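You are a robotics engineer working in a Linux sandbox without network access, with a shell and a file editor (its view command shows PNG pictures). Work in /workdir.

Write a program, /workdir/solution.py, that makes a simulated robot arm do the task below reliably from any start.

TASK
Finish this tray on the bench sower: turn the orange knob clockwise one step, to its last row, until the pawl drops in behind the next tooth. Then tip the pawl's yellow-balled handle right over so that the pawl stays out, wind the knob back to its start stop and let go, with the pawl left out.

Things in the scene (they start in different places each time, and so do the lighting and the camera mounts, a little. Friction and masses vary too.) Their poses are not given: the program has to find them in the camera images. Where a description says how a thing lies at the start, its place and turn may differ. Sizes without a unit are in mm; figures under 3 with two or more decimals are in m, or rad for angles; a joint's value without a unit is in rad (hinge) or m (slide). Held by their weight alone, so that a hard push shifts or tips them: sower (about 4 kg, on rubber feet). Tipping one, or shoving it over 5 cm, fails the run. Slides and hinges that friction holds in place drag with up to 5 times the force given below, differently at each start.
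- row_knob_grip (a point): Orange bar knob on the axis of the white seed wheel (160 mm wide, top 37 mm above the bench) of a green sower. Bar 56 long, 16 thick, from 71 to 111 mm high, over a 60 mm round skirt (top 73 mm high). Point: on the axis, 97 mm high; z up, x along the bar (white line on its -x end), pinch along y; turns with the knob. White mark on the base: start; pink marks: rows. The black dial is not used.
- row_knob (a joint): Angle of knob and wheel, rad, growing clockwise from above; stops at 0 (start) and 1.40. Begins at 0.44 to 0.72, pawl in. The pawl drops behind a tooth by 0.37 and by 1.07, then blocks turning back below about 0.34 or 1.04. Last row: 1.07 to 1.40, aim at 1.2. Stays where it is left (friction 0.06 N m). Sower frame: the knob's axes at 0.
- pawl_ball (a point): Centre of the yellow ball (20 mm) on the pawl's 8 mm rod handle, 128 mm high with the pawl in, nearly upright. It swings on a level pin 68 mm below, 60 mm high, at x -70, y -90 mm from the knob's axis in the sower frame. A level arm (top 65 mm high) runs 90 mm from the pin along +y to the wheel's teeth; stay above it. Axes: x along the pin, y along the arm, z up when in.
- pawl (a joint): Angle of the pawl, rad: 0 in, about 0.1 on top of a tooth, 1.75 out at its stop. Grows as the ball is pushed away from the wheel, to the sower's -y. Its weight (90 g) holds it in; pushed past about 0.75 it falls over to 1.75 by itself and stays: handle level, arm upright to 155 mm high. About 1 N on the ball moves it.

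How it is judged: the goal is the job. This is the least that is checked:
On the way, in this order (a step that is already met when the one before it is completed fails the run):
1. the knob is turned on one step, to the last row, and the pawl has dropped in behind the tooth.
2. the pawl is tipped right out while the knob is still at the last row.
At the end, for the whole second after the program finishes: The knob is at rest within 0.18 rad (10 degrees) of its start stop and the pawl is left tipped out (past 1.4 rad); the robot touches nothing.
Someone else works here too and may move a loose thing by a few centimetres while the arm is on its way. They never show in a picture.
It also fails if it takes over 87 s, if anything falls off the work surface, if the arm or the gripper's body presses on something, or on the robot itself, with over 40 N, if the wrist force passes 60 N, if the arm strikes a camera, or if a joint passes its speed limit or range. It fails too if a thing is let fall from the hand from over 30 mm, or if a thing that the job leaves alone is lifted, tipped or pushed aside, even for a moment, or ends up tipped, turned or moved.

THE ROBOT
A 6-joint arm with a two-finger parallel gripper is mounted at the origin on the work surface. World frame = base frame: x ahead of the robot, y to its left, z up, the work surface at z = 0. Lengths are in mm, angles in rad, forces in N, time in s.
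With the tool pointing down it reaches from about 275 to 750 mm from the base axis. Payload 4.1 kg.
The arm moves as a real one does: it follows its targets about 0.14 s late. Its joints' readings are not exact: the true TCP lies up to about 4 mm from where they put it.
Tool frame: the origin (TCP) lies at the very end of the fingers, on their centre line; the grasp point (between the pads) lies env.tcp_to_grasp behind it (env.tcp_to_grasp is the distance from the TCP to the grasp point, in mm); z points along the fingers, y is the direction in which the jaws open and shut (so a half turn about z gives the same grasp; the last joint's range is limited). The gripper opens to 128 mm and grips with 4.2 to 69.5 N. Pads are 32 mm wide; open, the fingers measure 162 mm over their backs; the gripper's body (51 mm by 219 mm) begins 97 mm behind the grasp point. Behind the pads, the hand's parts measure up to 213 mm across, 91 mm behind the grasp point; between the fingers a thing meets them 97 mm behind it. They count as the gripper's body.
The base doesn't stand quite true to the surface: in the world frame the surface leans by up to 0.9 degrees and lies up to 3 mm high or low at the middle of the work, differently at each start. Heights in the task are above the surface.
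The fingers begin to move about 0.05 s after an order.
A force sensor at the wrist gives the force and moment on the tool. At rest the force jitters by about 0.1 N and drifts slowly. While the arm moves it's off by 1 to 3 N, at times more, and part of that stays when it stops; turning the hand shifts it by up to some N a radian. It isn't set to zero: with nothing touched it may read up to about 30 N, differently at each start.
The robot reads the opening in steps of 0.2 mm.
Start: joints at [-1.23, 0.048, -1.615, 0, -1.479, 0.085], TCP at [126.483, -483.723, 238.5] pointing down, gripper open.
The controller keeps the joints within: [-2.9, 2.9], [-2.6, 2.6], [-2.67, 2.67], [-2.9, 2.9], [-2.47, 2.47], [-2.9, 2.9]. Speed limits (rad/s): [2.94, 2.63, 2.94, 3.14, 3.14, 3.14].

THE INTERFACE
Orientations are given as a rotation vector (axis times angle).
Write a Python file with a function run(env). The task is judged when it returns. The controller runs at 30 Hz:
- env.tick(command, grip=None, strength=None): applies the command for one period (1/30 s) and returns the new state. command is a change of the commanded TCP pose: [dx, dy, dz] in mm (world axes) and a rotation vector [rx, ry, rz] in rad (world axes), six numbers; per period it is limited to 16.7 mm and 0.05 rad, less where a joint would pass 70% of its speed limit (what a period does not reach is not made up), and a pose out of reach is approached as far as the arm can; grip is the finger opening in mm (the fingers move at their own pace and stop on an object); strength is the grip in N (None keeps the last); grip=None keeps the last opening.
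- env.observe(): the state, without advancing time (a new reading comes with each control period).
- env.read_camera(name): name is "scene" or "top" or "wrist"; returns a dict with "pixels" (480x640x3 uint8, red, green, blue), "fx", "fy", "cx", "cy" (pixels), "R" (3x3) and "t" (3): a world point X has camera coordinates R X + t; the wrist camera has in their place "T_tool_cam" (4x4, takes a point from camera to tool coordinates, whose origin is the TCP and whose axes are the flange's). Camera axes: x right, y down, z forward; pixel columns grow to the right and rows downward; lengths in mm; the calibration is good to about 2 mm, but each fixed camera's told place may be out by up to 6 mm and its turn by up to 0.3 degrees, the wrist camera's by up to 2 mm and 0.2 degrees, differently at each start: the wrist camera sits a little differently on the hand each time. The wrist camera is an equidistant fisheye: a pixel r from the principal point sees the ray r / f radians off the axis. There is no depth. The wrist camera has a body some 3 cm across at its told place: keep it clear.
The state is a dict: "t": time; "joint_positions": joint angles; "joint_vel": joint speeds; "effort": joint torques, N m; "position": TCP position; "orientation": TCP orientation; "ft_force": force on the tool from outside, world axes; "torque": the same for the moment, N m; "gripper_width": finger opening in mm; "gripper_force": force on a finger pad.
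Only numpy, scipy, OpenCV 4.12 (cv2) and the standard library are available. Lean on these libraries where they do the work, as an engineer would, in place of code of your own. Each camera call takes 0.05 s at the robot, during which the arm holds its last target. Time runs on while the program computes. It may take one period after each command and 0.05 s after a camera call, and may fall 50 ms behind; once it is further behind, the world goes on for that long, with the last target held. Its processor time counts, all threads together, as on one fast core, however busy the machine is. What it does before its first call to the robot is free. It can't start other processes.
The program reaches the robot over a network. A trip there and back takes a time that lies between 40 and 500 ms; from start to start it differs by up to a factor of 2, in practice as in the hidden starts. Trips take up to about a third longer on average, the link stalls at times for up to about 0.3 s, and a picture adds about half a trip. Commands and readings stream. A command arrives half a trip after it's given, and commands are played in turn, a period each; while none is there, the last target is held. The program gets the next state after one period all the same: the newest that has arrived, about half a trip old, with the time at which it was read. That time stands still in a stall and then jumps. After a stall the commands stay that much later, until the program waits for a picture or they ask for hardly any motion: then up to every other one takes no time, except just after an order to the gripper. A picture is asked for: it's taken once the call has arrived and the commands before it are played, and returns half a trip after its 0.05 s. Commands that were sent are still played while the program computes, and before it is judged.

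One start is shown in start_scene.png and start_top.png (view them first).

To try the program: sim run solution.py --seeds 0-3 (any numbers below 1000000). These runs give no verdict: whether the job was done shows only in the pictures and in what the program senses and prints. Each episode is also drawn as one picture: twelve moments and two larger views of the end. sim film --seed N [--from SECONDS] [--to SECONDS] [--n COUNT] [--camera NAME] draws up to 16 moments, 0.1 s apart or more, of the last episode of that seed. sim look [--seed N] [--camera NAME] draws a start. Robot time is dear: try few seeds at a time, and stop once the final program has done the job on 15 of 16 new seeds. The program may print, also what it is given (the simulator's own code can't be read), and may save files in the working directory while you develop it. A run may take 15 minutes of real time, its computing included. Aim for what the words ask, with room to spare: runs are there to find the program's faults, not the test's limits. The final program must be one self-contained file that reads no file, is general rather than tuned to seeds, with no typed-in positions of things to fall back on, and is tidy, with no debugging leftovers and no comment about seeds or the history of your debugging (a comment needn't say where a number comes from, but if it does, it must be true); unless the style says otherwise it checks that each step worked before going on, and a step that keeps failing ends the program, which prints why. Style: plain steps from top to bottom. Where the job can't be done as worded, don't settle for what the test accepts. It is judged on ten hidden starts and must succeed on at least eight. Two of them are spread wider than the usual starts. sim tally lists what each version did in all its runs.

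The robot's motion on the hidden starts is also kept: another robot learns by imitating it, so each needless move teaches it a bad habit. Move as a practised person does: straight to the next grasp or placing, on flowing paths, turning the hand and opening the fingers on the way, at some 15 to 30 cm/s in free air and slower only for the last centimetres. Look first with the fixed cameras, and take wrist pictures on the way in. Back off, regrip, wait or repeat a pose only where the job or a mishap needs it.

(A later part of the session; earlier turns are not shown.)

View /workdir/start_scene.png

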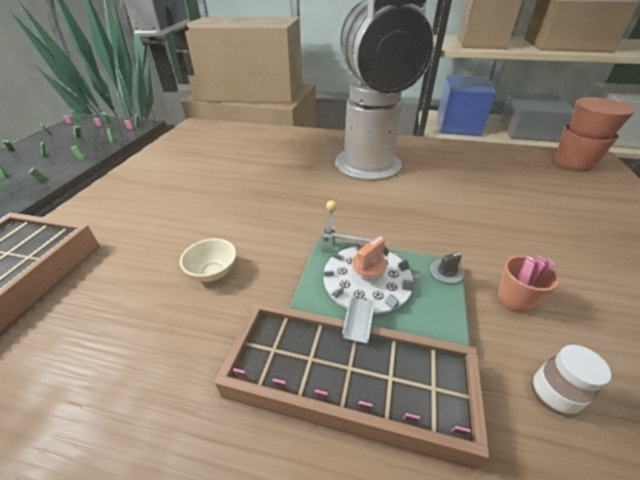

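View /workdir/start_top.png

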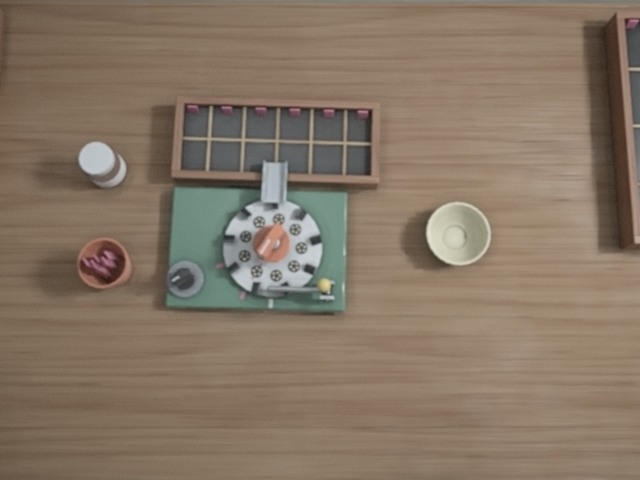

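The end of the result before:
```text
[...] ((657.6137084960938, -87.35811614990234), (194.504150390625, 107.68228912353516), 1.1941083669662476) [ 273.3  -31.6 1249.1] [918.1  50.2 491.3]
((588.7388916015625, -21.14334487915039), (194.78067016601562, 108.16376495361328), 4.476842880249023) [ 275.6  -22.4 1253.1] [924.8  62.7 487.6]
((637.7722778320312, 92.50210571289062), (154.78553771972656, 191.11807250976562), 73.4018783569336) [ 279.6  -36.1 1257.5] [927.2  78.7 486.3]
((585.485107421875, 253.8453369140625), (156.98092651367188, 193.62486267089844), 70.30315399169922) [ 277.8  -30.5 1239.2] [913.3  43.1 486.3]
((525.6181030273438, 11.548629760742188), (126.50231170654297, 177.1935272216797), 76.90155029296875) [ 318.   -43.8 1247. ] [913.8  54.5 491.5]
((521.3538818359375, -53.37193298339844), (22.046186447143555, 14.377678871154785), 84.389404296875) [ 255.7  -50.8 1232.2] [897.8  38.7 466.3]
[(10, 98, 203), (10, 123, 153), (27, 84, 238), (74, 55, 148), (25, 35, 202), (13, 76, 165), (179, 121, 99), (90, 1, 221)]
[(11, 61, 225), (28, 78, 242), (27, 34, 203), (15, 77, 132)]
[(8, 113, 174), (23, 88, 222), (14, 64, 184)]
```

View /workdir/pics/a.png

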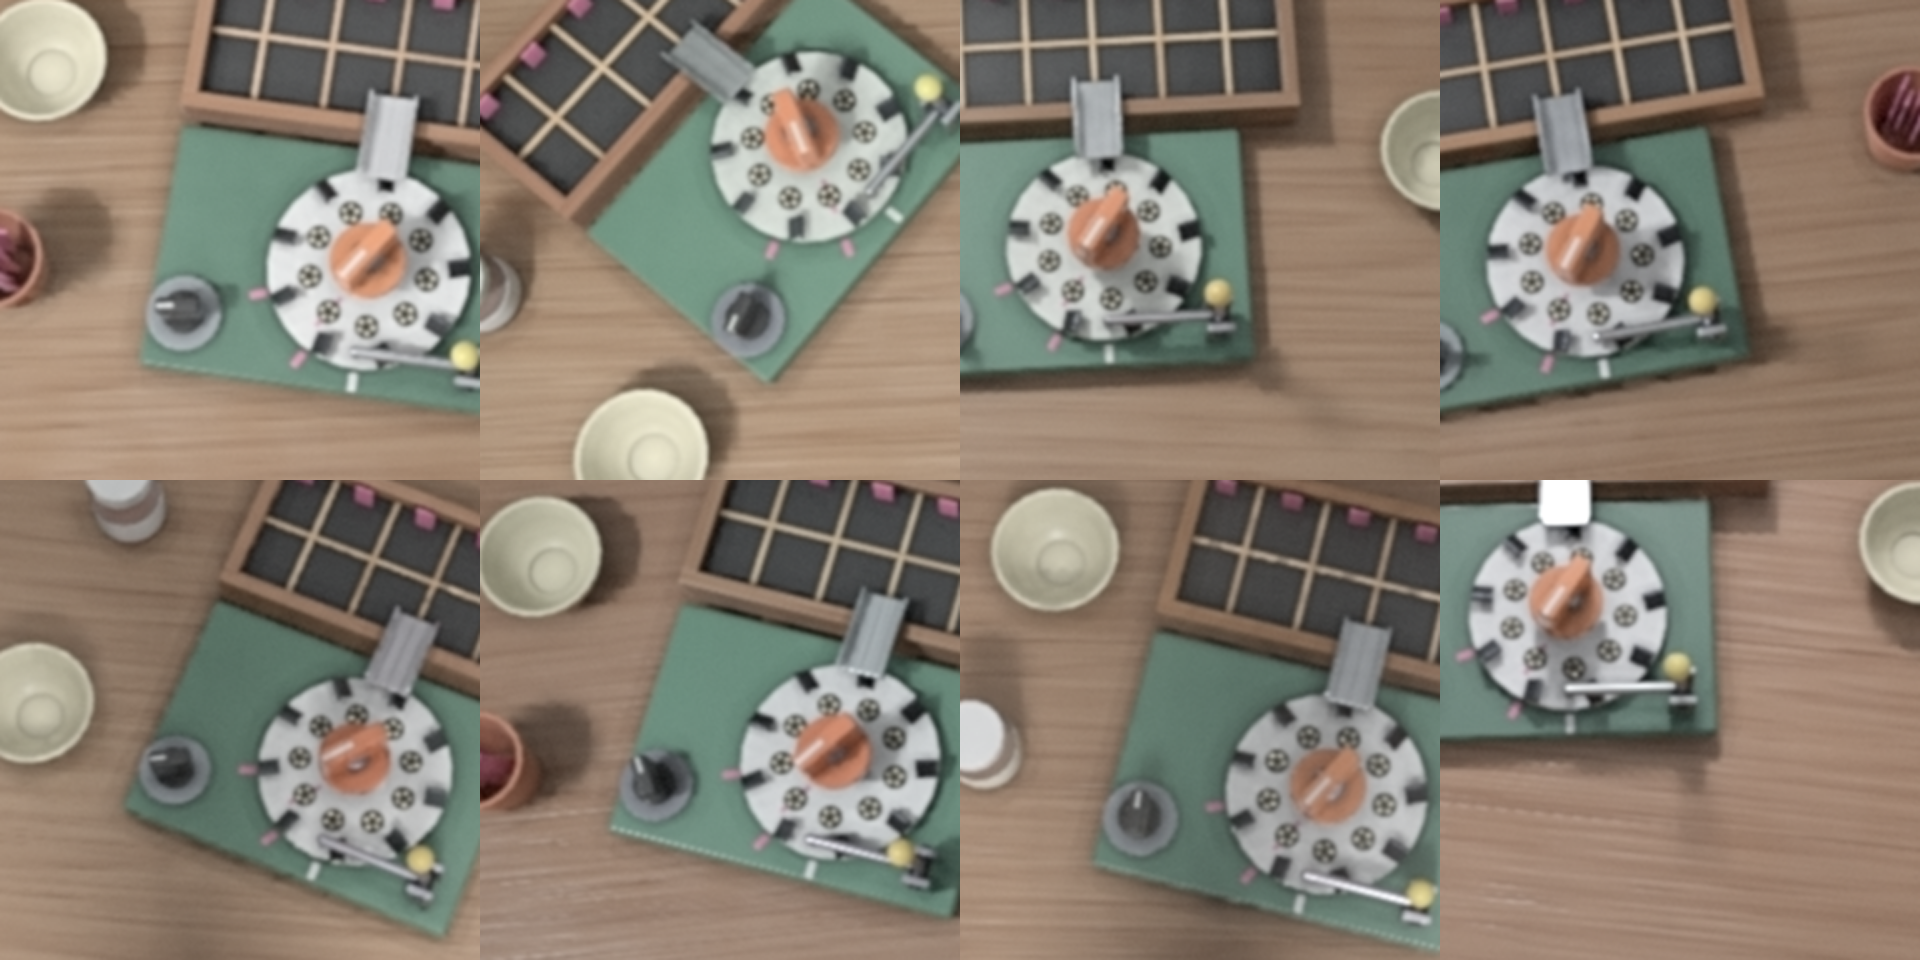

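```bash
cd /workdir; cat > coarse.py <<'E'
import numpy as np, cv2
from scipy.spatial.transform import Rotation as Rot
def project(c,P):
    p=P@c['R'].T+c['t']
    if 'T_tool_cam' in c:
        r=np.hypot(p[...,0],p[...,1])+1e-9; s=np.arctan2(r,p[...,2])/r
    else: s=1/np.maximum(p[...,2],1)
    return np.stack([c['cx']+c['fx']*p[...,0]*s,c['cy']+c['fy']*p[...,1]*s],-1)
def plan(c,centre,z,half,step,yaw=0):
    a=np.arange(-half,half+step/2,step); x,y=np.meshgrid(a,a)
    C,S=np.cos(yaw),np.sin(yaw)
    P=np.dstack([centre[0]+C*x-S*y,centre[1]+S*x+C*y,np.full_like(x,z)])
    uv=project(c,P).astype(np.float32)
    return cv2.remap(c['pixels'],uv,None,cv2.INTER_LINEAR).astype(np.float32),P
def coarse(c):
    im,P=plan(c,(520,0),20.,480,3.)
    r,g,b=cv2.split(im)
    m=((g>1.12*r+2)&(g>1.03*b)).astype(np.uint8)
    m=cv2.morphologyEx(m,cv2.MORPH_CLOSE,np.ones((9,9)))
    n,l,st,ce=cv2.connectedComponentsWithStats(m);k=1+st[1:,4].argmax()
    rect=cv2.minAreaRect(P[l==k][:,:2].astype(np.float32))
    im,P=plan(c,rect[0],85.,90,1.5); r,g,b=cv2.split(im)
    m=(r>1.25*g)&(g>b)
    n,l,st,ce=cv2.connectedComponentsWithStats(m.astype(np.uint8));k=1+st[1:,4].argmax()
    kn=P[l==k].mean(0)
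    im,P=plan(c,kn,128.,135,1.); r,g,b=cv2.split(im)
    m=(g>1.3*b)&(g>.88*r)&(r>.95*g)
    n,l,st,ce=cv2.connectedComponentsWithStats(m.astype(np.uint8));k=1+st[1:,4].argmax()
    ba=P[l==k].mean(0)
    d=ba-kn
    return rect,kn,ba,np.arctan2(d[1],d[0])-np.arctan2(-85,-70)
E
cat > v3.py <<'E'
from coarse import *
import pickle
np.set_printoptions(precision=1,suppress=True)
for i in range(8):
    d=pickle.load(open(f'data/p{i}.pkl','rb'));rect,kn,ba,y=coarse(d['top'])
    a=np.radians(rect[2]); a+=np.round((y-a)/(np.pi/2))*np.pi/2
    R=Rot.from_rotvec([0,0,-a])
    print(np.array(rect[1]),kn,round(y,3),round(a,3),R.apply(ba-kn),R.apply(np.r_[rect[0],0]-kn))
E
python3 v3.py
cat coarse.py > probe2.py; cat >> probe2.py <<'E'
import pickle,os
def run(env):
    top=env.read_camera('top'); rect,kn,ba,psi=coarse(top)
    s=env.observe(); p0=s['position']; R0=Rot.from_rotvec(s['orientation'])
    R1=Rot.from_rotvec([0,0,psi-.58])*Rot.from_rotvec([np.pi,0,0]); p1=np.r_[kn[:2],165]
    w=(R1*R0.inv()).as_rotvec(); N=100; u=np.linspace(0,1,N+1); e=np.diff(u**3*(10-15*u+6*u*u)); log=[]
    for k in e: log.append(env.tick(np.r_[(p1-p0)*k,w*k],grip=60))
    c=env.read_camera('wrist'); s=env.observe()
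    for k in range(15): log.append(env.tick(np.zeros(6)))
    print(p1,s['position'],log[-1]['position'],s['t'],s['joint_positions'])
    pickle.dump(dict(top=top,wrist=c,s=s,log=log),open('data/h%d.pkl'%len([f for f in os.listdir('data') if f[0]=='h']),'wb'))
E
sim run probe2.py --seeds 0-3
python3 -c "
import pickle,cv2,numpy as np
I=[pickle.load(open(f'data/h{i}.pkl','rb'))['wrist']['pixels'] for i in range(4)]
cv2.imwrite('pics/a.png',cv2.resize(np.vstack([np.hstack(I[:2]),np.hstack(I[2:])]),None,fx=1.5,fy=1.5)[...,::-1])"
```

View /workdir/pics/a.png

```text
[287.  198.3] [506.4  -7.   85. ] -0.176 -0.165 [-69.3 -82.2  43. ] [  1.4  28.8 -85. ]
[198.4 286.4] [591.9 192.4  85. ] 0.87 0.854 [-67.6 -84.7  43. ] [  1.5  25.6 -85. ]
[202.7 286.7] [648.  -23.9  85. ] 0.062 0.077 [-69.9 -82.4  43. ] [  4.3  25.4 -85. ]
[201.4 286.3] [581.4  37.1  85. ] 0.068 0.075 [-68.3 -81.7  43. ] [  3.4  27.6 -85. ]
[284.3 198. ] [608.8   6.9  85. ] -0.304 -0.3 [-65.5 -79.   43. ] [  1.8  28.2 -85. ]
[289.7 198.7] [549.6 166.3  85. ] -0.369 -0.359 [-67.6 -80.4  43. ] [  2.2  30.7 -85. ]
[285.  196.7] [497.2 -86.2  85. ] -0.225 -0.224 [-69.1 -83.8  43. ] [ -0.1  26.  -85. ]
[196.7 283.5] [594.3  43.1  85. ] 0.12 0.133 [-69.6 -82.4  43. ] [  2.9  28.5 -85. ]
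seed 0: ran (5.86 s)
  peaks (forces smoothed over 0.04 s; joint_speed as a share of its limit): {'wrist_N': 0.58, 'joint_speed': 0.28}
  printed:
    [506.44033373  -6.95471147 165.        ] [506.27250776  -7.96167742 165.85763836] [506.53285712  -7.50912148 165.52429399] 3.8667 [ 6.88179644e-02  9.73277592e-02 -1.71551068e+00 -8.68480655e-04
     -1.32747167e+00  8.26001831e-01]
seed 1: ran (5.77 s)
  peaks (forces smoothed over 0.04 s; joint_speed as a share of its limit): {'wrist_N': 0.62, 'joint_speed': 0.4}
  printed:
    [591.89825364 192.40554453 165.        ] [591.41518136 191.88572489 165.53100945] [591.77065983 192.35484483 164.93773046] 3.8167 [ 3.81964066e-01  4.10479717e-01 -1.34243961e+00  7.92419775e-05
     -1.38804473e+00  9.32173744e-02]
seed 2: ran (5.92 s)
  peaks (forces smoothed over 0.04 s; joint_speed as a share of its limit): {'wrist_N': 0.6, 'joint_speed': 0.31}
  printed:
    [581.38808376  37.09428633 165.        ] [581.11869375  36.03853882 166.11064095] [581.47220502  36.51512432 165.69417306] 3.9083 [ 1.35456890e-01  3.00783125e-01 -1.48041303e+00 -8.92074078e-04
     -1.35866884e+00  6.48384206e-01]
seed 3: ran (5.77 s)
  peaks (forces smoothed over 0.04 s; joint_speed as a share of its limit): {'wrist_N': 0.54, 'joint_speed': 0.28}
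  printed:
    [647.99405153 -23.92453389 165.        ] [647.47525191 -24.32225535 165.42940339] [647.87666111 -23.94591082 164.97662769] 3.8083 [ 2.79206656e-02  4.84526880e-01 -1.24407231e+00  8.03581548e-05
     -1.41255364e+00  5.46320800e-01]
seed 0 drawn, picture: /workdir/pics/film_12_0.png
seed 1 drawn, picture: /workdir/pics/film_12_1.png
seed 2 drawn, picture: /workdir/pics/film_12_2.png
seed 3 drawn, picture: /workdir/pics/film_12_3.png
4 run
```

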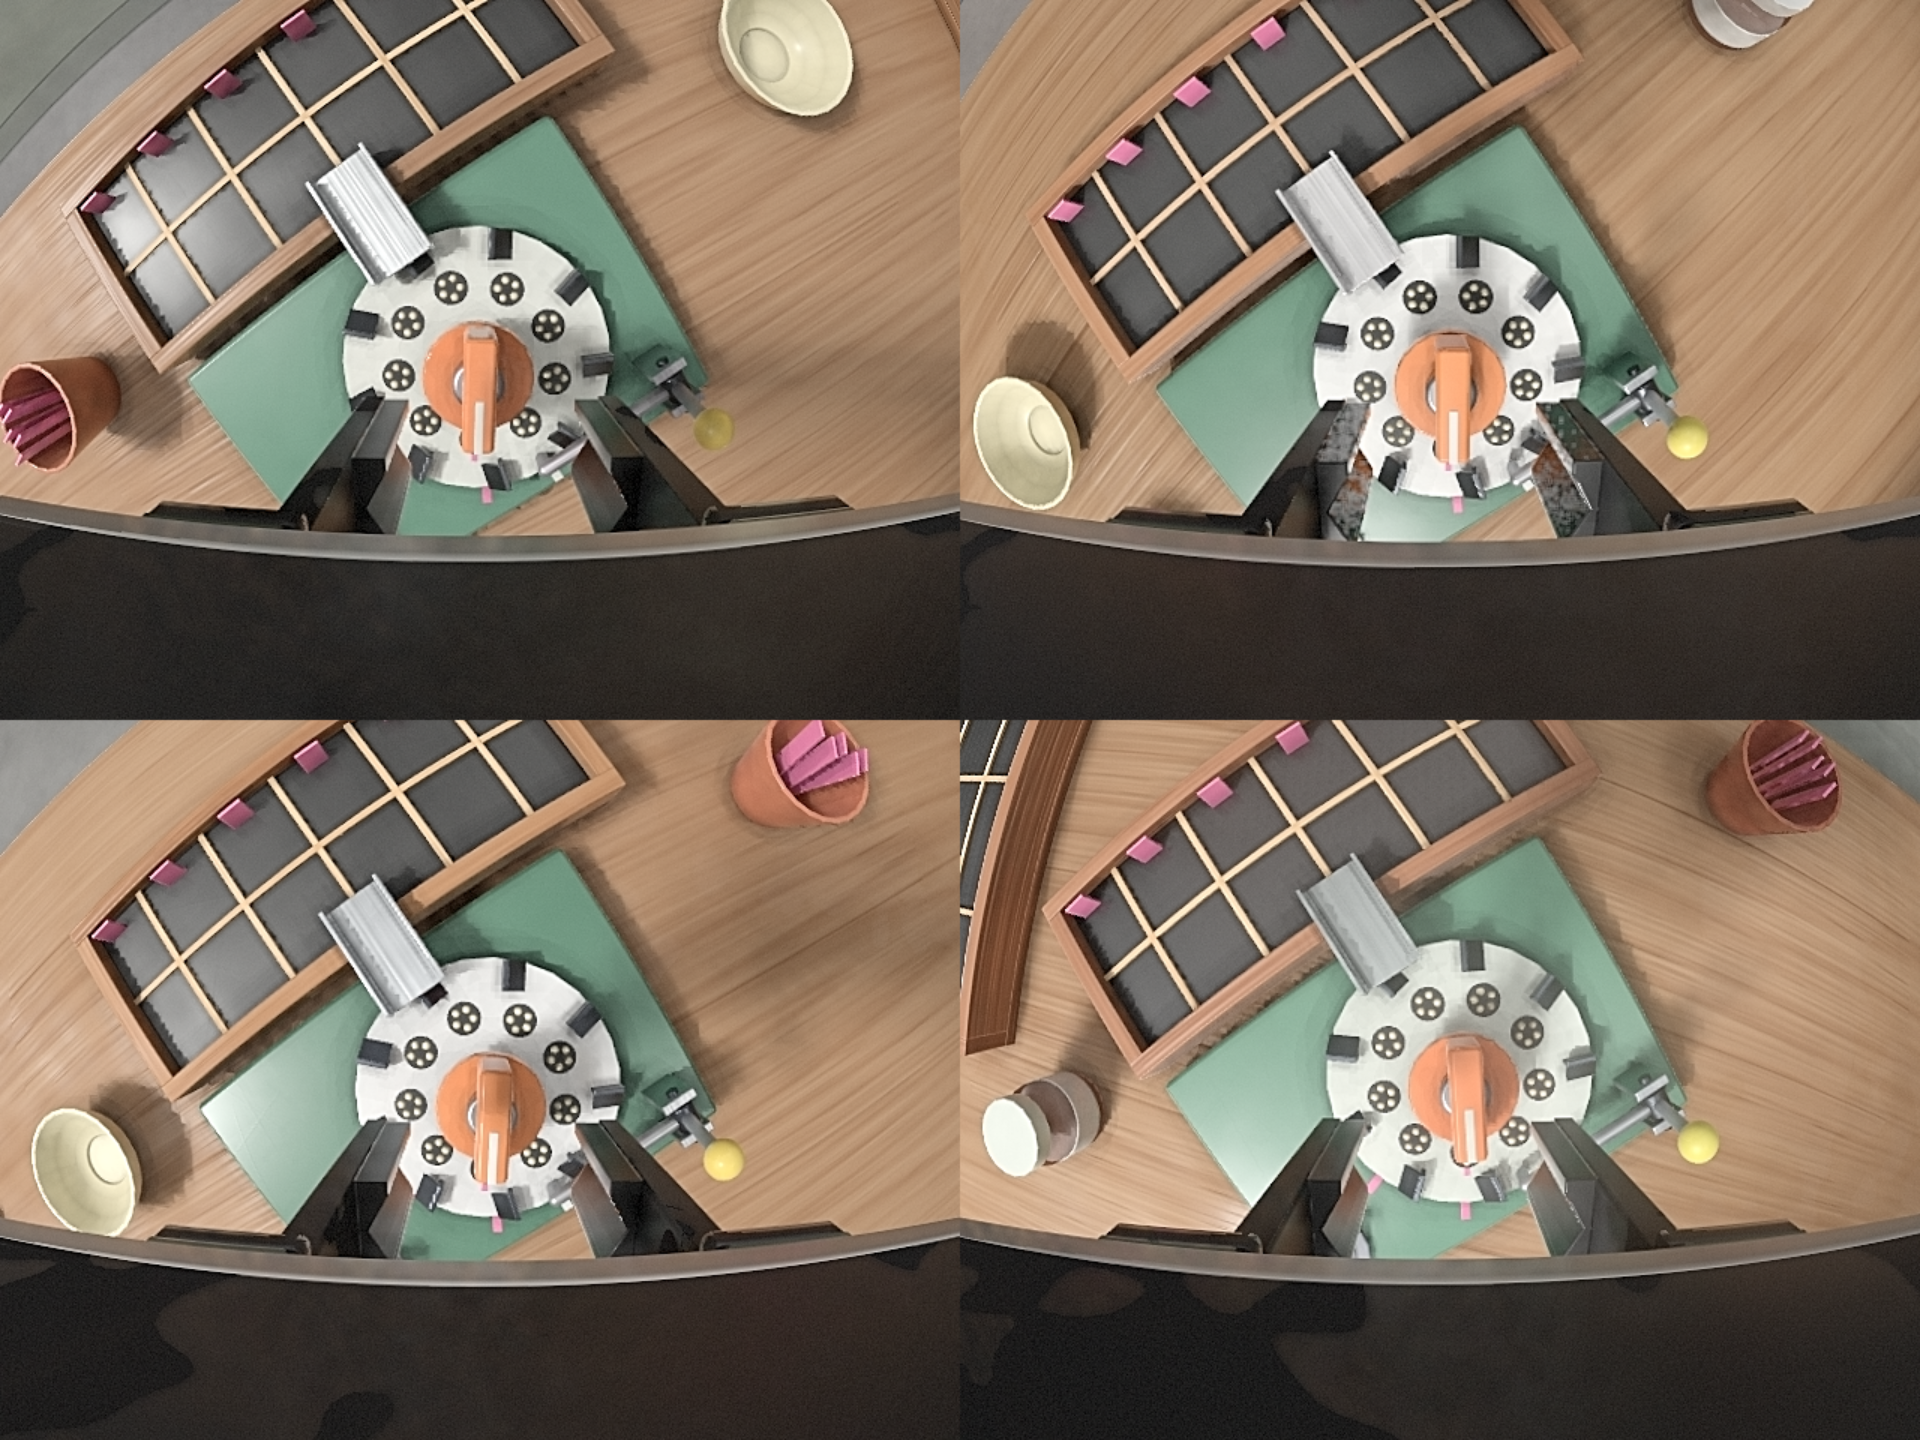

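```bash
cd /workdir; cat > v4.py <<'E'
from coarse import *
import pickle
np.set_printoptions(precision=2,suppress=True,linewidth=150)
def wcam(c,s):
    T=c['T_tool_cam']; Rt=Rot.from_rotvec(s['orientation']).as_matrix()
    R=(Rt@T[:3,:3]).T; o=s['position']+Rt@T[:3,3]
    return dict(c,R=R,t=-R@o)
out=[]
for i in range(4):
    d=pickle.load(open(f'data/h{i}.pkl','rb'));c=wcam(d['wrist'],d['s']); rect,kn,ba,psi=coarse(d['top'])
    im,P=plan(c,kn,37.,130,.5,psi); g=im.max(2)
    w=np.percentile(g[140:380,140:380],80)
    m=(g<.55*w).astype(np.uint8); cs,_=cv2.findContours(m,cv2.RETR_EXTERNAL,cv2.CHAIN_APPROX_NONE)
    Q=[]
    for k in cs:
        (x,y),r=cv2.minEnclosingCircle(k); a=cv2.contourArea(cv2.convexHull(k))
        if 15<r<25 and a>.8*np.pi*r*r: Q.append((x/2-130,y/2-130,r/2))
    Q=np.array(Q); sol=np.linalg.lstsq(np.c_[2*Q[:,:2],np.ones(len(Q))],(Q[:,:2]**2).sum(1),rcond=None)[0]; ce=sol[:2]
    print(ce,np.hypot(*(Q[:,:2]-ce).T),Q[:,2],np.degrees(np.arctan2(*(Q[:,1::-1]-ce[::-1]).T))%40)
    pol=cv2.warpPolar(im[...,0],(400,360),tuple(float(v) for v in (ce+130)*2),200,cv2.INTER_LINEAR)
    e=(300+np.diff(pol,axis=1)[:,300:340].argmin(1)+.5)/4; print('rim',np.median(e[260:360]),np.median(e[20:80]))
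    out.append(cv2.resize(im,None,fx=1.6,fy=1.6))
    s=np.array([np.r_[l['t'],l['ft_force'],l['torque']] for l in d['log']]); print(s[-30::6])
cv2.imwrite('pics/a.png',np.vstack([np.hstack(out[:2]),np.hstack(out[2:])])[...,::-1])
E
python3 v4.py
```

View /workdir/pics/a.png

```text
[2.24 2.02] [47.06 47.2  47.14 47.07 47.25 47.26 46.96] [ 9.81  9.74  9.74  9.9  10.38  9.8  10.18] [25.54 25.59 25.53 25.52 25.54 25.06 24.86]
rim 80.125 80.125
[[ 3.06  2.36 -0.82 -0.02  0.04 -0.08  0.02]
 [ 3.23  3.14 -0.62  0.2   0.02 -0.07  0.01]
 [ 3.47  2.84  0.24  0.05  0.02 -0.07  0.01]
 [ 3.95  2.72  0.03  0.02  0.   -0.04  0.02]
 [ 4.14  2.71  0.02  0.03 -0.   -0.05  0.02]]
[-5.54 -1.2 ] [47.62 47.81 47.87 47.6  47.68 47.92 47.53] [ 9.78  9.99  9.76 10.07  9.84 10.35 10.03] [27.36 27.19 27.64 27.19 27.64 27.55 27.77]
rim 80.875 80.75
[[  3.09   3.3    8.36 -10.31   0.2   -0.03   0.04]
 [  3.28   3.43   6.41 -10.86   0.21  -0.02   0.05]
 [  3.48   2.87   7.39 -10.91   0.2   -0.02   0.05]
 [  4.01   2.7    6.46 -10.81   0.17   0.     0.04]
 [  4.21   2.76   6.34 -10.79   0.17  -0.     0.04]]
[-6.77 -1.06] [47.23 47.04 47.08 47.22 47.08 47.12 47.15] [ 9.75  9.73  9.79  9.79 10.03  9.81 10.28] [24.88 24.64 24.67 24.64 25.04 24.58 24.83]
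rim 80.125 80.125
[[  3.14  -0.04  -2.73  -8.76   0.16  -0.12   0.02]
 [  3.28   0.46  -2.14 -10.21   0.17  -0.12   0.03]
 [  3.53   1.12  -1.79  -8.85   0.17  -0.12   0.02]
 [  4.08  -0.13  -2.34  -9.02   0.13  -0.08   0.01]
 [  4.26  -0.1   -2.3   -8.84   0.14  -0.08   0.02]]
[ -2.43 -11.57] [47.1  46.97 47.17 47.33 47.37 47.04 47.08 47.01] [ 9.69  9.7   9.76  9.65  9.48  9.92  9.67 10.03] [31.37 31.26 31.02 30.89 31.44 31.25 31.39 31.23]
rim 79.625 79.625
[[ 3.06  0.85 -5.72 -3.82  0.03  0.01 -0.09]
 [ 3.25  1.94 -3.74 -3.94  0.02  0.01 -0.09]
 [ 3.46  1.19 -4.75 -2.36  0.02  0.02 -0.1 ]
 [ 3.95  0.99 -5.05 -3.19 -0.04  0.03 -0.09]
 [ 4.16  1.09 -4.88 -2.96 -0.02  0.04 -0.09]]
[ WARN:0@0.671] global loadsave.cpp:1063 imwrite_ Unsupported depth image for selected encoder is fallbacked to CV_8U.
```

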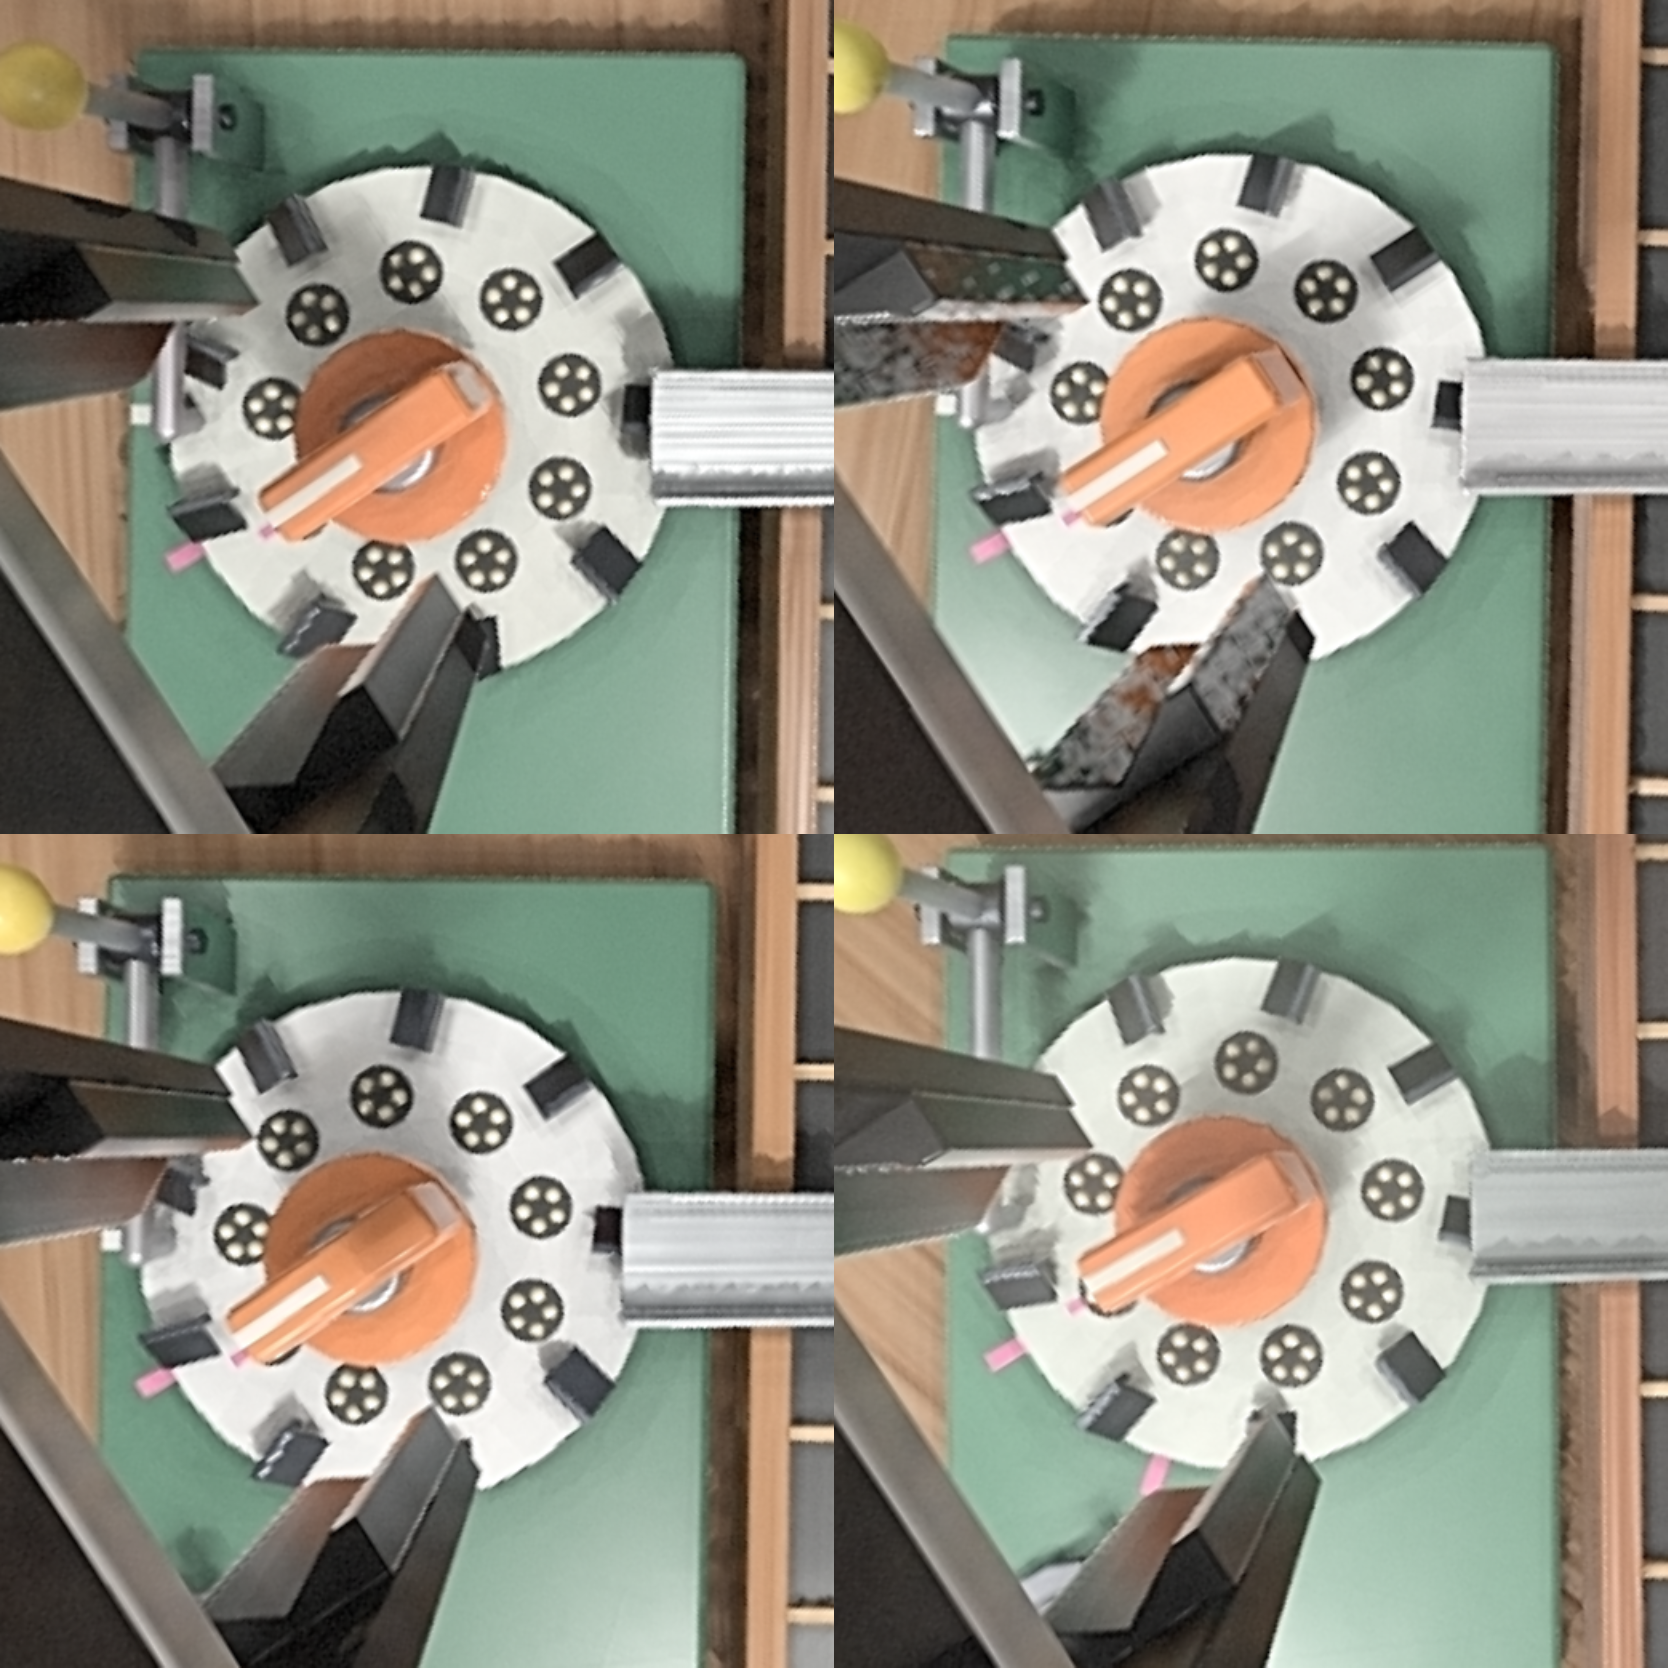

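```bash
cd /workdir; cat > solution.py <<'E'
"""Bench sower: turn the knob to its last row, tip the pawl out, wind the knob back.

Lengths are in mm and angles in rad. The hand always points straight down, so its pose
is a position and a yaw (the heading of the tool's x axis).
"""
from dataclasses import dataclass, replace

import cv2
import numpy as np
from scipy.interpolate import BPoly
from scipy.optimize import least_squares
from scipy.spatial.transform import Rotation

# The sower, in its own frame: origin on the bench under the knob's axis.
WHEEL_TOP, GRIP_HEIGHT, BAR_TOP, BAR_THICKNESS = 37.0, 97.0, 111.0, 16.0
CUP_RING, CUP_RADIUS, CUP_COUNT = 47.0, 9.7, 9  # seed cups, measured in wrist pictures
BASE_TOP, BASE_EDGE_Y = 20.0, -115.0            # rough; only used to look for that edge
PIN = np.array([-70.0, -90.0, 60.0])
BALL_RISE, BALL_LEAN, BALL_SIZE = 68.0, 8.0, 20.0  # from the pin with the pawl in: z, y
KNOB_START, LAST_ROW = 0.58, 1.2
PAWL_LET_GO = 1.65                              # just short of the stop at 1.75

# The motion.
RATE = 30
HOVER = 160.0          # fingertip height for the wrist pictures
OPENING = 50.0
KNOB_GRIP, BALL_GRIP = 25.0, 6.0  # N
BUMP = 20.0            # N; a change of force that ends a move
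TRIES = 3
UP = np.array([0.0, 0.0, 1.0])


class Mishap(Exception):
    """A step did not work."""


def wrap(angle, period=2 * np.pi):
    return (angle + period / 2) % period - period / 2


def turned(points, yaw):
    """Points turned about the vertical."""
    return np.asarray(points, float) @ Rotation.from_rotvec(yaw * UP).as_matrix().T


def ball_at(pawl):
    """The ball's centre in the sower frame, for one pawl angle or many."""
    c, s = np.cos(pawl), np.sin(pawl)
    return PIN + np.stack([0 * c, BALL_LEAN * c - BALL_RISE * s,
                           BALL_LEAN * s + BALL_RISE * c], axis=-1)


@dataclass
class Sower:
    origin: np.ndarray
    yaw: float
    knob: float = KNOB_START
    pawl: float = 0.0

    def world(self, points):
        return self.origin + turned(points, self.yaw)


# ---------------------------------------------------------------- seeing

class Picture:
    """A camera image with its place in the world."""

    def __init__(self, env, name):
        shot = env.read_camera(name)
        self.pixels = shot["pixels"]
        self.focal = np.array([shot["fx"], shot["fy"]])
        self.centre = np.array([shot["cx"], shot["cy"]])
        self.fisheye = name == "wrist"
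        if self.fisheye:
            state, mount = env.observe(), np.asarray(shot["T_tool_cam"])
            tool = Rotation.from_rotvec(state["orientation"]).as_matrix()
            self.R = (tool @ mount[:3, :3]).T
            self.eye = state["position"] + tool @ mount[:3, 3]
        else:
            self.R = np.asarray(shot["R"])
            self.eye = -self.R.T @ shot["t"]

    def project(self, points):
        p = (points - self.eye) @ self.R.T
        if self.fisheye:
            r = np.hypot(p[..., 0], p[..., 1]) + 1e-9
            scale = np.arctan2(r, p[..., 2]) / r
        else:
            scale = 1 / np.maximum(p[..., 2], 1)
        return self.centre + self.focal * p[..., :2] * scale[..., None]

    def colours(self, points):
        """Red, green and blue at a 2-D array of world points (black outside the image)."""
        where = self.project(points).astype(np.float32)
        return cv2.split(cv2.remap(self.pixels, where, None, cv2.INTER_LINEAR).astype(np.float32))


def level_grid(centre, half, step):
    """A square of world points in the level plane through centre."""
    x, y = np.meshgrid(*[np.arange(-half, half, step)] * 2)
    return centre + np.dstack([x, y, 0 * x])


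def round_blobs(mask, grid, radius, tolerance, fullness):
    """World centres of the round patches of about the given radius, largest first."""
    step = grid[0, 1, 0] - grid[0, 0, 0]
    found = []
    for contour in cv2.findContours(mask.astype(np.uint8), cv2.RETR_LIST, cv2.CHAIN_APPROX_SIMPLE)[0]:
        r = cv2.minEnclosingCircle(contour)[1]
        if abs(r * step / radius - 1) < tolerance:
            m = cv2.moments(cv2.convexHull(contour))
            if m["m00"] > fullness * np.pi * r * r:
                found.append((m["m00"], m["m10"] / m["m00"], m["m01"] / m["m00"]))
    return [grid[0, 0] + step * np.array([x, y, 0]) for _, x, y in sorted(found, reverse=True)]


def largest_patch(mask, grid, least_area, what):
    """World points of the largest connected patch of a mask."""
    step = grid[0, 1, 0] - grid[0, 0, 0]
    count, labels, stats, _ = cv2.connectedComponentsWithStats(mask.astype(np.uint8))
    areas = stats[1:, cv2.CC_STAT_AREA] * step ** 2
    if count < 2 or areas.max() < least_area:
        raise Mishap(f"cannot see {what}")
    return grid[labels == 1 + areas.argmax()]


def is_yellow(r, g, b):
    return (g > 1.35 * b + 3) & (g > 0.86 * r) & (r > 0.92 * g)


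def locate_roughly(picture):
    """The sower from a fixed camera: the green base, the orange knob on it, then the ball."""
    grid = level_grid(np.array([520.0, 0.0, BASE_TOP]), 540, 4.0)  # all the arm can reach ahead
    r, g, b = picture.colours(grid)
    green = ((g > 1.08 * r + 2) & (g > b)).astype(np.uint8)
    green = cv2.morphologyEx(green, cv2.MORPH_CLOSE, np.ones((7, 7), np.uint8))
    base = largest_patch(green, grid, 8000, "the green base")
    middle = cv2.minAreaRect(base[:, :2].astype(np.float32))[0]

    grid = level_grid(np.array([*middle, 85.0]), 85, 1.5)
    r, g, b = picture.colours(grid)
    inside = np.linalg.norm(grid[..., :2] - middle, axis=-1) < 85
    knob = largest_patch((r > 1.22 * g) & (g > b) & inside, grid, 1000, "the orange knob").mean(axis=0)

    ball = ball_at(0.0)
    grid = level_grid(np.array([*knob[:2], ball[2]]), 135, 1.0)
    ring = np.abs(np.linalg.norm(grid[..., :2] - knob[:2], axis=-1) - np.hypot(*ball[:2])) < 27
    seen = largest_patch(is_yellow(*picture.colours(grid)) & ring, grid, 60, "the yellow ball")
    dx, dy, _ = seen.mean(axis=0) - knob
    return Sower(np.array([*knob[:2], 0.0]), wrap(np.arctan2(dy, dx) - np.arctan2(ball[1], ball[0])))


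def fit_wheel(picture, guess):
    """The sower's origin and the heading of one seed cup, from the ring of dark cups."""
    grid = level_grid(guess.origin + WHEEL_TOP * UP, 120, 0.6)
    light = np.max(picture.colours(grid), axis=0)
    paper = cv2.morphologyEx(light, cv2.MORPH_CLOSE, np.ones((41, 41), np.uint8))
    cups = np.reshape(round_blobs(light < 0.6 * paper, grid, CUP_RADIUS, 0.15, 0.82), (-1, 3))
    centres = level_grid(guess.origin + WHEEL_TOP * UP, 70, 1.5).reshape(-1, 1, 3)
    off_ring = np.abs(np.linalg.norm(cups - centres, axis=-1) - CUP_RING)
    best = np.minimum(off_ring, 4).sum(axis=1).argmin()
    cups, centre = cups[off_ring[best] < 4], centres[best, 0]
    if len(cups) < 4:
        raise Mishap("cannot see the wheel's seed cups")

    pitch = 2 * np.pi / CUP_COUNT
    headings = np.arctan2(*(cups - centre).T[1::-1])
    spacing = pitch * np.round((headings - headings[0]) / pitch)
    seen = picture.project(cups)

    def misfit(p):
        a = p[3] + spacing
        return (picture.project(p[:3] + CUP_RING * np.c_[np.cos(a), np.sin(a), 0 * a]) - seen).ravel()

    fit = least_squares(misfit, [*centre, headings[0]], loss="cauchy", f_scale=0.3, x_scale=[1, 1, 5, 0.02])
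    if np.median(np.abs(fit.fun)) > 0.7:
        raise Mishap("the seed cups do not fit their ring")
    return fit.x[:3] - WHEEL_TOP * UP, fit.x[3]


def bar_heading(picture, origin, cup_heading):
    """The bar's +x heading: its white line points at a cup, so find which."""
    x, y = np.meshgrid(np.linspace(-22, -8, 8), np.linspace(-5, 5, 11))
    strip = np.dstack([x, y, np.full_like(x, BAR_TOP)])
    headings = cup_heading + np.pi + 2 * np.pi / CUP_COUNT * np.arange(CUP_COUNT)
    contrast = []
    for heading in headings:
        r, _, b = picture.colours(origin + turned(strip, heading))
        white = np.median(b / (r + 1), axis=1)
        contrast.append(white[3:8].max() - max(white[:3].min(), white[-3:].min()))
    if max(contrast) < 0.1:
        raise Mishap("cannot see the knob's white line")
    return headings[np.argmax(contrast)]


def base_yaw(picture, guess):
    """The sower's yaw, from the green base's straight edge on the pawl's side."""
    x, y = np.meshgrid(np.arange(-45.0, 85, 2), BASE_EDGE_Y + np.arange(-25, 25, 0.5))
    r, g, b = picture.colours(guess.world(np.dstack([x, y, np.full_like(x, BASE_TOP)])))
    greenness = cv2.GaussianBlur((g - r) / (r + g + b + 30), (1, 7), 0)
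    rise = greenness[6:] - greenness[:-6]
    rows, clear = rise.argmax(axis=0) + 3, rise.max(axis=0) > 0.04
    edge = np.c_[x[0], y[rows, 0]][clear].astype(np.float32)
    if len(edge) >= 20:
        dx, dy, x0, y0 = cv2.fitLine(edge, cv2.DIST_WELSCH, 1.0, 0.01, 0.001).ravel()
        if np.sum(np.abs((edge - [x0, y0]) @ [-dy, dx]) < 1.5) >= 20:
            return guess.yaw + np.arctan(dy / dx)
    raise Mishap("cannot see the edge of the base")


def pawl_angle(picture, sower):
    """The pawl's angle: where on its arc the yellow ball is seen."""
    angles = np.arange(-0.15, 1.95, 0.005)
    arc = picture.project(sower.world(ball_at(angles)))
    mask = is_yellow(*cv2.split(picture.pixels.astype(np.float32)))
    u, v = np.meshgrid(np.arange(mask.shape[1]), np.arange(mask.shape[0]))
    for ball in round_blobs(mask, np.dstack([u, v, 0 * u]), 20, 0.65, 0.6):
        miss = np.linalg.norm(arc - ball[:2], axis=1)
        if miss.min() < 12:
            return angles[miss.argmin()]
    raise Mishap("cannot see the yellow ball")


def look(env, guess):
    """Measure the sower's place, knob and pawl in one wrist picture."""
    picture = Picture(env, "wrist")
    origin, cup_heading = fit_wheel(picture, guess)
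    sower = replace(guess, origin=origin)
    sower.yaw = base_yaw(picture, sower)
    sower.knob = wrap(sower.yaw - bar_heading(picture, origin, cup_heading))
    sower.pawl = pawl_angle(picture, sower)
    return sower


# ---------------------------------------------------------------- moving

def ease(duration, start=0.35, stop=0.5):
    """Share of the way done after each period: smooth start, steady speed, smooth stop."""
    total = max(duration + (start + stop) / 2, 0.6)
    t = (np.arange(np.ceil(total * RATE)) + 0.5) / RATE
    ramps = np.sin(np.pi / 2 * np.clip([t / start, (total - t) / stop], 0, 1)) ** 2
    speed = ramps.prod(axis=0)
    return np.cumsum(speed) / speed.sum()


class Arm:
    """Keeps track of the commanded pose and plays smooth moves."""

    def __init__(self, env):
        self.env = env
        self.state = env.observe()
        self.position = np.array(self.state["position"])
        self.rotation = Rotation.from_rotvec(self.state["orientation"])
        self.yaw = np.arctan2(*self.rotation.apply([1, 0, 0])[1::-1])

    def step(self, position, yaw, grip=None, strength=None):
        rotation = Rotation.from_euler("xz", [np.pi, yaw])
        command = np.r_[position - self.position, (rotation * self.rotation.inv()).as_rotvec()]
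        self.state = self.env.tick(command, grip=grip, strength=strength)
        self.position, self.rotation, self.yaw = position, rotation, yaw

    def follow(self, path, yaw, speed, turn_speed=1.0, grip=None):
        """Move along a dense path while turning to yaw; stop on a bump."""
        along = np.r_[0, np.cumsum(np.linalg.norm(np.diff(path, axis=0), axis=1) + 1e-9)]
        first_yaw, first_force = self.yaw, self.state["ft_force"]
        for share in ease(max(along[-1] / speed, abs(yaw - first_yaw) / turn_speed)):
            position = np.array([np.interp(share * along[-1], along, axis) for axis in path.T])
            self.step(position, first_yaw + share * (yaw - first_yaw), grip)
            grip = None
            if np.linalg.norm(self.state["ft_force"] - first_force) > BUMP:
                raise Mishap("the hand met something on its way")

    def glide(self, points, yaw, speed=280.0, grip=None):
        """Move on a Bezier curve that bends towards the given points and ends at the last."""
        curve = BPoly(np.array([self.position, *points])[:, None], [0, 1])
        self.follow(curve(np.linspace(0, 1, 60)), yaw, speed, grip=grip)

    def pinch(self, size, strength, what):
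        """Close the fingers and check that they hold something of the given size."""
        self.step(self.position, self.yaw, 0.0, strength)
        for _ in range(3 * RATE):
            self.step(self.position, self.yaw)
            if self.state["gripper_force"] > 0.5 * strength and abs(self.state["gripper_width"] - size) < 3:
                return
        raise Mishap(f"the fingers did not close on {what}")

    def let_go(self):
        """Open the fingers until they are clear of what they held."""
        clear = min(self.state["gripper_width"] + 3, OPENING - 3)
        self.step(self.position, self.yaw, OPENING)
        for _ in range(3 * RATE):
            if self.state["gripper_width"] > clear:
                return
            self.step(self.position, self.yaw)
        raise Mishap("the fingers did not open")


def run(env):
    arm = Arm(env)
    tip = -env.tcp_to_grasp * UP
    s = locate_roughly(Picture(env, "top")); print(s)
    hover = s.world(HOVER * UP)
    arm.glide([(arm.position + hover) / 2 + 40 * UP, hover], s.yaw - s.knob, grip=OPENING)
    s = look(env, s); print(s)
    grip = s.world(GRIP_HEIGHT * UP) + tip
    arm.glide([grip + 50 * UP, grip + 30 * UP, grip], s.yaw - s.knob, 150)
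    arm.pinch(BAR_THICKNESS, KNOB_GRIP, "the knob")
    arm.glide([grip], s.yaw - LAST_ROW)
    try: s2 = look(env, s); print(s2)
    except Mishap as e: print(e)
    s.knob = LAST_ROW
    arm.let_go()
    arc = s.world(ball_at(np.linspace(0, PAWL_LET_GO, 40))) + tip
    arm.glide([grip + 90 * UP, arc[0] + 70 * UP, arc[0]], s.yaw - np.pi / 2, 220)
    arm.pinch(BALL_SIZE, BALL_GRIP, "the ball")
    arm.follow(arc, arm.yaw, 130)
    arm.let_go()
    hover = s.world(HOVER * UP)
    arm.glide([arm.position + 150 * UP, arm.position + 160 * UP, hover + 30 * UP, hover], s.yaw - s.knob)
    s = look(env, s); print(s)
    grip = s.world(GRIP_HEIGHT * UP) + tip
    arm.glide([grip + 50 * UP, grip + 30 * UP, grip], s.yaw - s.knob, 150)
    arm.pinch(BAR_THICKNESS, KNOB_GRIP, "the knob")
    arm.glide([grip], s.yaw + 0.03)
    arm.let_go()
    arm.glide([s.world(HOVER * UP)], arm.yaw)
    s = look(env, s); print(s)
E
cat > tail.py <<'E'

import pickle as _p, os as _os, time as _t, traceback as _tb
_run=run
class _Env:
    def __init__(s,e): s.e=e; s.tcp_to_grasp=e.tcp_to_grasp; s.log=[]; s.pics=[]
    def observe(s): return s.e.observe()
    def tick(s,c,grip=None,strength=None):
        st=s.e.tick(c,grip=grip,strength=strength); s.log.append((np.array(c),grip,st)); return st
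    def read_camera(s,n):
        c=s.e.read_camera(n); s.pics.append((n,c,s.e.observe(),len(s.log))); return c
_look=look
def look(env,g):
    s=_look(env,g); print('   t=%.1f'%env.observe()['t'],np.round(s.origin,1),'moved',np.round(s.origin-g.origin,1),'yaw %.3f (%+.3f) knob %.3f pawl %.3f'%(s.yaw,s.yaw-g.yaw,s.knob,s.pawl)); return s
def run(env):
    e=_Env(env)
    try: _run(e)
    except Exception: print(_tb.format_exc())
    f='data/r%d.pkl'%(_t.time()*1000%1e8); print(f); _p.dump((e.log,e.pics),open(f,'wb'))
E
cat > off.py <<'E'
import pickle,time,solution as S,numpy as np
np.set_printoptions(precision=2,suppress=True,linewidth=170)
class E:
    def __init__(s,c,st=None): s.c=c; s.st=st
    def read_camera(s,n): return s.c
    def observe(s): return s.st
if __name__=='__main__':
  for i in range(8):
    d=pickle.load(open(f'data/p{i}.pkl','rb'))
    for n in('top','scene'):
        t=time.time()
        try: print(n,S.locate_roughly(S.Picture(E(d[n]),n)),round(time.time()-t,3))
        except S.Mishap as e: print(n,e)
  for i in range(4):
    d=pickle.load(open(f'data/h{i}.pkl','rb')); g=S.locate_roughly(S.Picture(E(d['top']),'top')); t=time.time()
    e=E(d['wrist'],d['s']); s=S.look(e,g); print(g,s,time.time()-t)
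    p=S.Picture(e,'wrist'); gr=S.level_grid(s.world(S.ball_at(0.)),25,.4)
    b=S.round_blobs(S.is_yellow(*p.colours(gr)),gr,11,.3,.6); print(S.turned(b[0]-s.origin,-s.yaw))
E
python3 off.py
```

```text
top Sower(origin=array([506.29,  -6.52,   0.  ]), yaw=np.float64(-0.15039646526148953), knob=0.58, pawl=0.0) 0.022
scene Sower(origin=array([502.37,  10.1 ,   0.  ]), yaw=np.float64(-0.07466875788203531), knob=0.58, pawl=0.0) 0.015
top Sower(origin=array([591.81, 192.37,   0.  ]), yaw=np.float64(0.8953916726704918), knob=0.58, pawl=0.0) 0.017
scene Sower(origin=array([612.97, 176.74,   0.  ]), yaw=np.float64(0.808260967936044), knob=0.58, pawl=0.0) 0.016
top Sower(origin=array([647.8 , -23.43,   0.  ]), yaw=np.float64(0.08533257642090497), knob=0.58, pawl=0.0) 0.016
scene cannot see the orange knob
top Sower(origin=array([581.23,  37.48,   0.  ]), yaw=np.float64(0.09308190872149513), knob=0.58, pawl=0.0) 0.017
scene cannot see the yellow ball
top Sower(origin=array([608.9 ,   7.25,   0.  ]), yaw=np.float64(-0.28737859106609864), knob=0.58, pawl=0.0) 0.017
scene Sower(origin=array([623.55,  26.83,   0.  ]), yaw=np.float64(-0.2315074849803489), knob=0.58, pawl=0.0) 0.016
top Sower(origin=array([549.45, 166.59,   0.  ]), yaw=np.float64(-0.3461311626056527), knob=0.58, pawl=0.0) 0.016
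scene cannot see the orange knob
top Sower(origin=array([496.68, -85.78,   0.  ]), yaw=np.float64(-0.20171132257877966), knob=0.58, pawl=0.0) 0.016
scene cannot see the green base
top Sower(origin=array([594.48,  43.36,   0.  ]), yaw=np.float64(0.13603945215598845), knob=0.58, pawl=0.0) 0.016
scene cannot see the yellow ball
Sower(origin=array([647.8 , -23.43,   0.  ]), yaw=np.float64(0.08533257642090497), knob=0.58, pawl=0.0) Sower(origin=array([650.26, -21.92,   1.77]), yaw=np.float64(0.07200321299284873), knob=np.float64(0.6132274815655361), pawl=np.float64(0.040000000000000174)) 0.043741703033447266
[-69.55 -84.93 128.  ]
Sower(origin=array([506.29,  -6.52,   0.  ]), yaw=np.float64(-0.15039646526148953), knob=0.58, pawl=0.0) Sower(origin=array([501.83,  -7.88,   5.26]), yaw=np.float64(-0.1601597731309239), knob=np.float64(0.5857077845074921), pawl=np.float64(0.03500000000000017)) 0.03603410720825195
[-69.51 -84.34 128.  ]
Sower(origin=array([581.23,  37.48,   0.  ]), yaw=np.float64(0.09308190872149513), knob=0.58, pawl=0.0) Sower(origin=array([574.98,  35.36,   1.55]), yaw=np.float64(0.08171835397558258), knob=np.float64(0.6281428375475633), pawl=np.float64(0.020000000000000157)) 0.02708148956298828
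[-69.88 -83.49 128.  ]
Sower(origin=array([591.81, 192.37,   0.  ]), yaw=np.float64(0.8953916726704918), knob=0.58, pawl=0.0) Sower(origin=array([599.37, 183.17,   1.08]), yaw=np.float64(0.8650015013363443), knob=np.float64(0.4978696459309546), pawl=np.float64(0.030000000000000165)) 0.026126623153686523
[-69.37 -84.09 128.  ]
```

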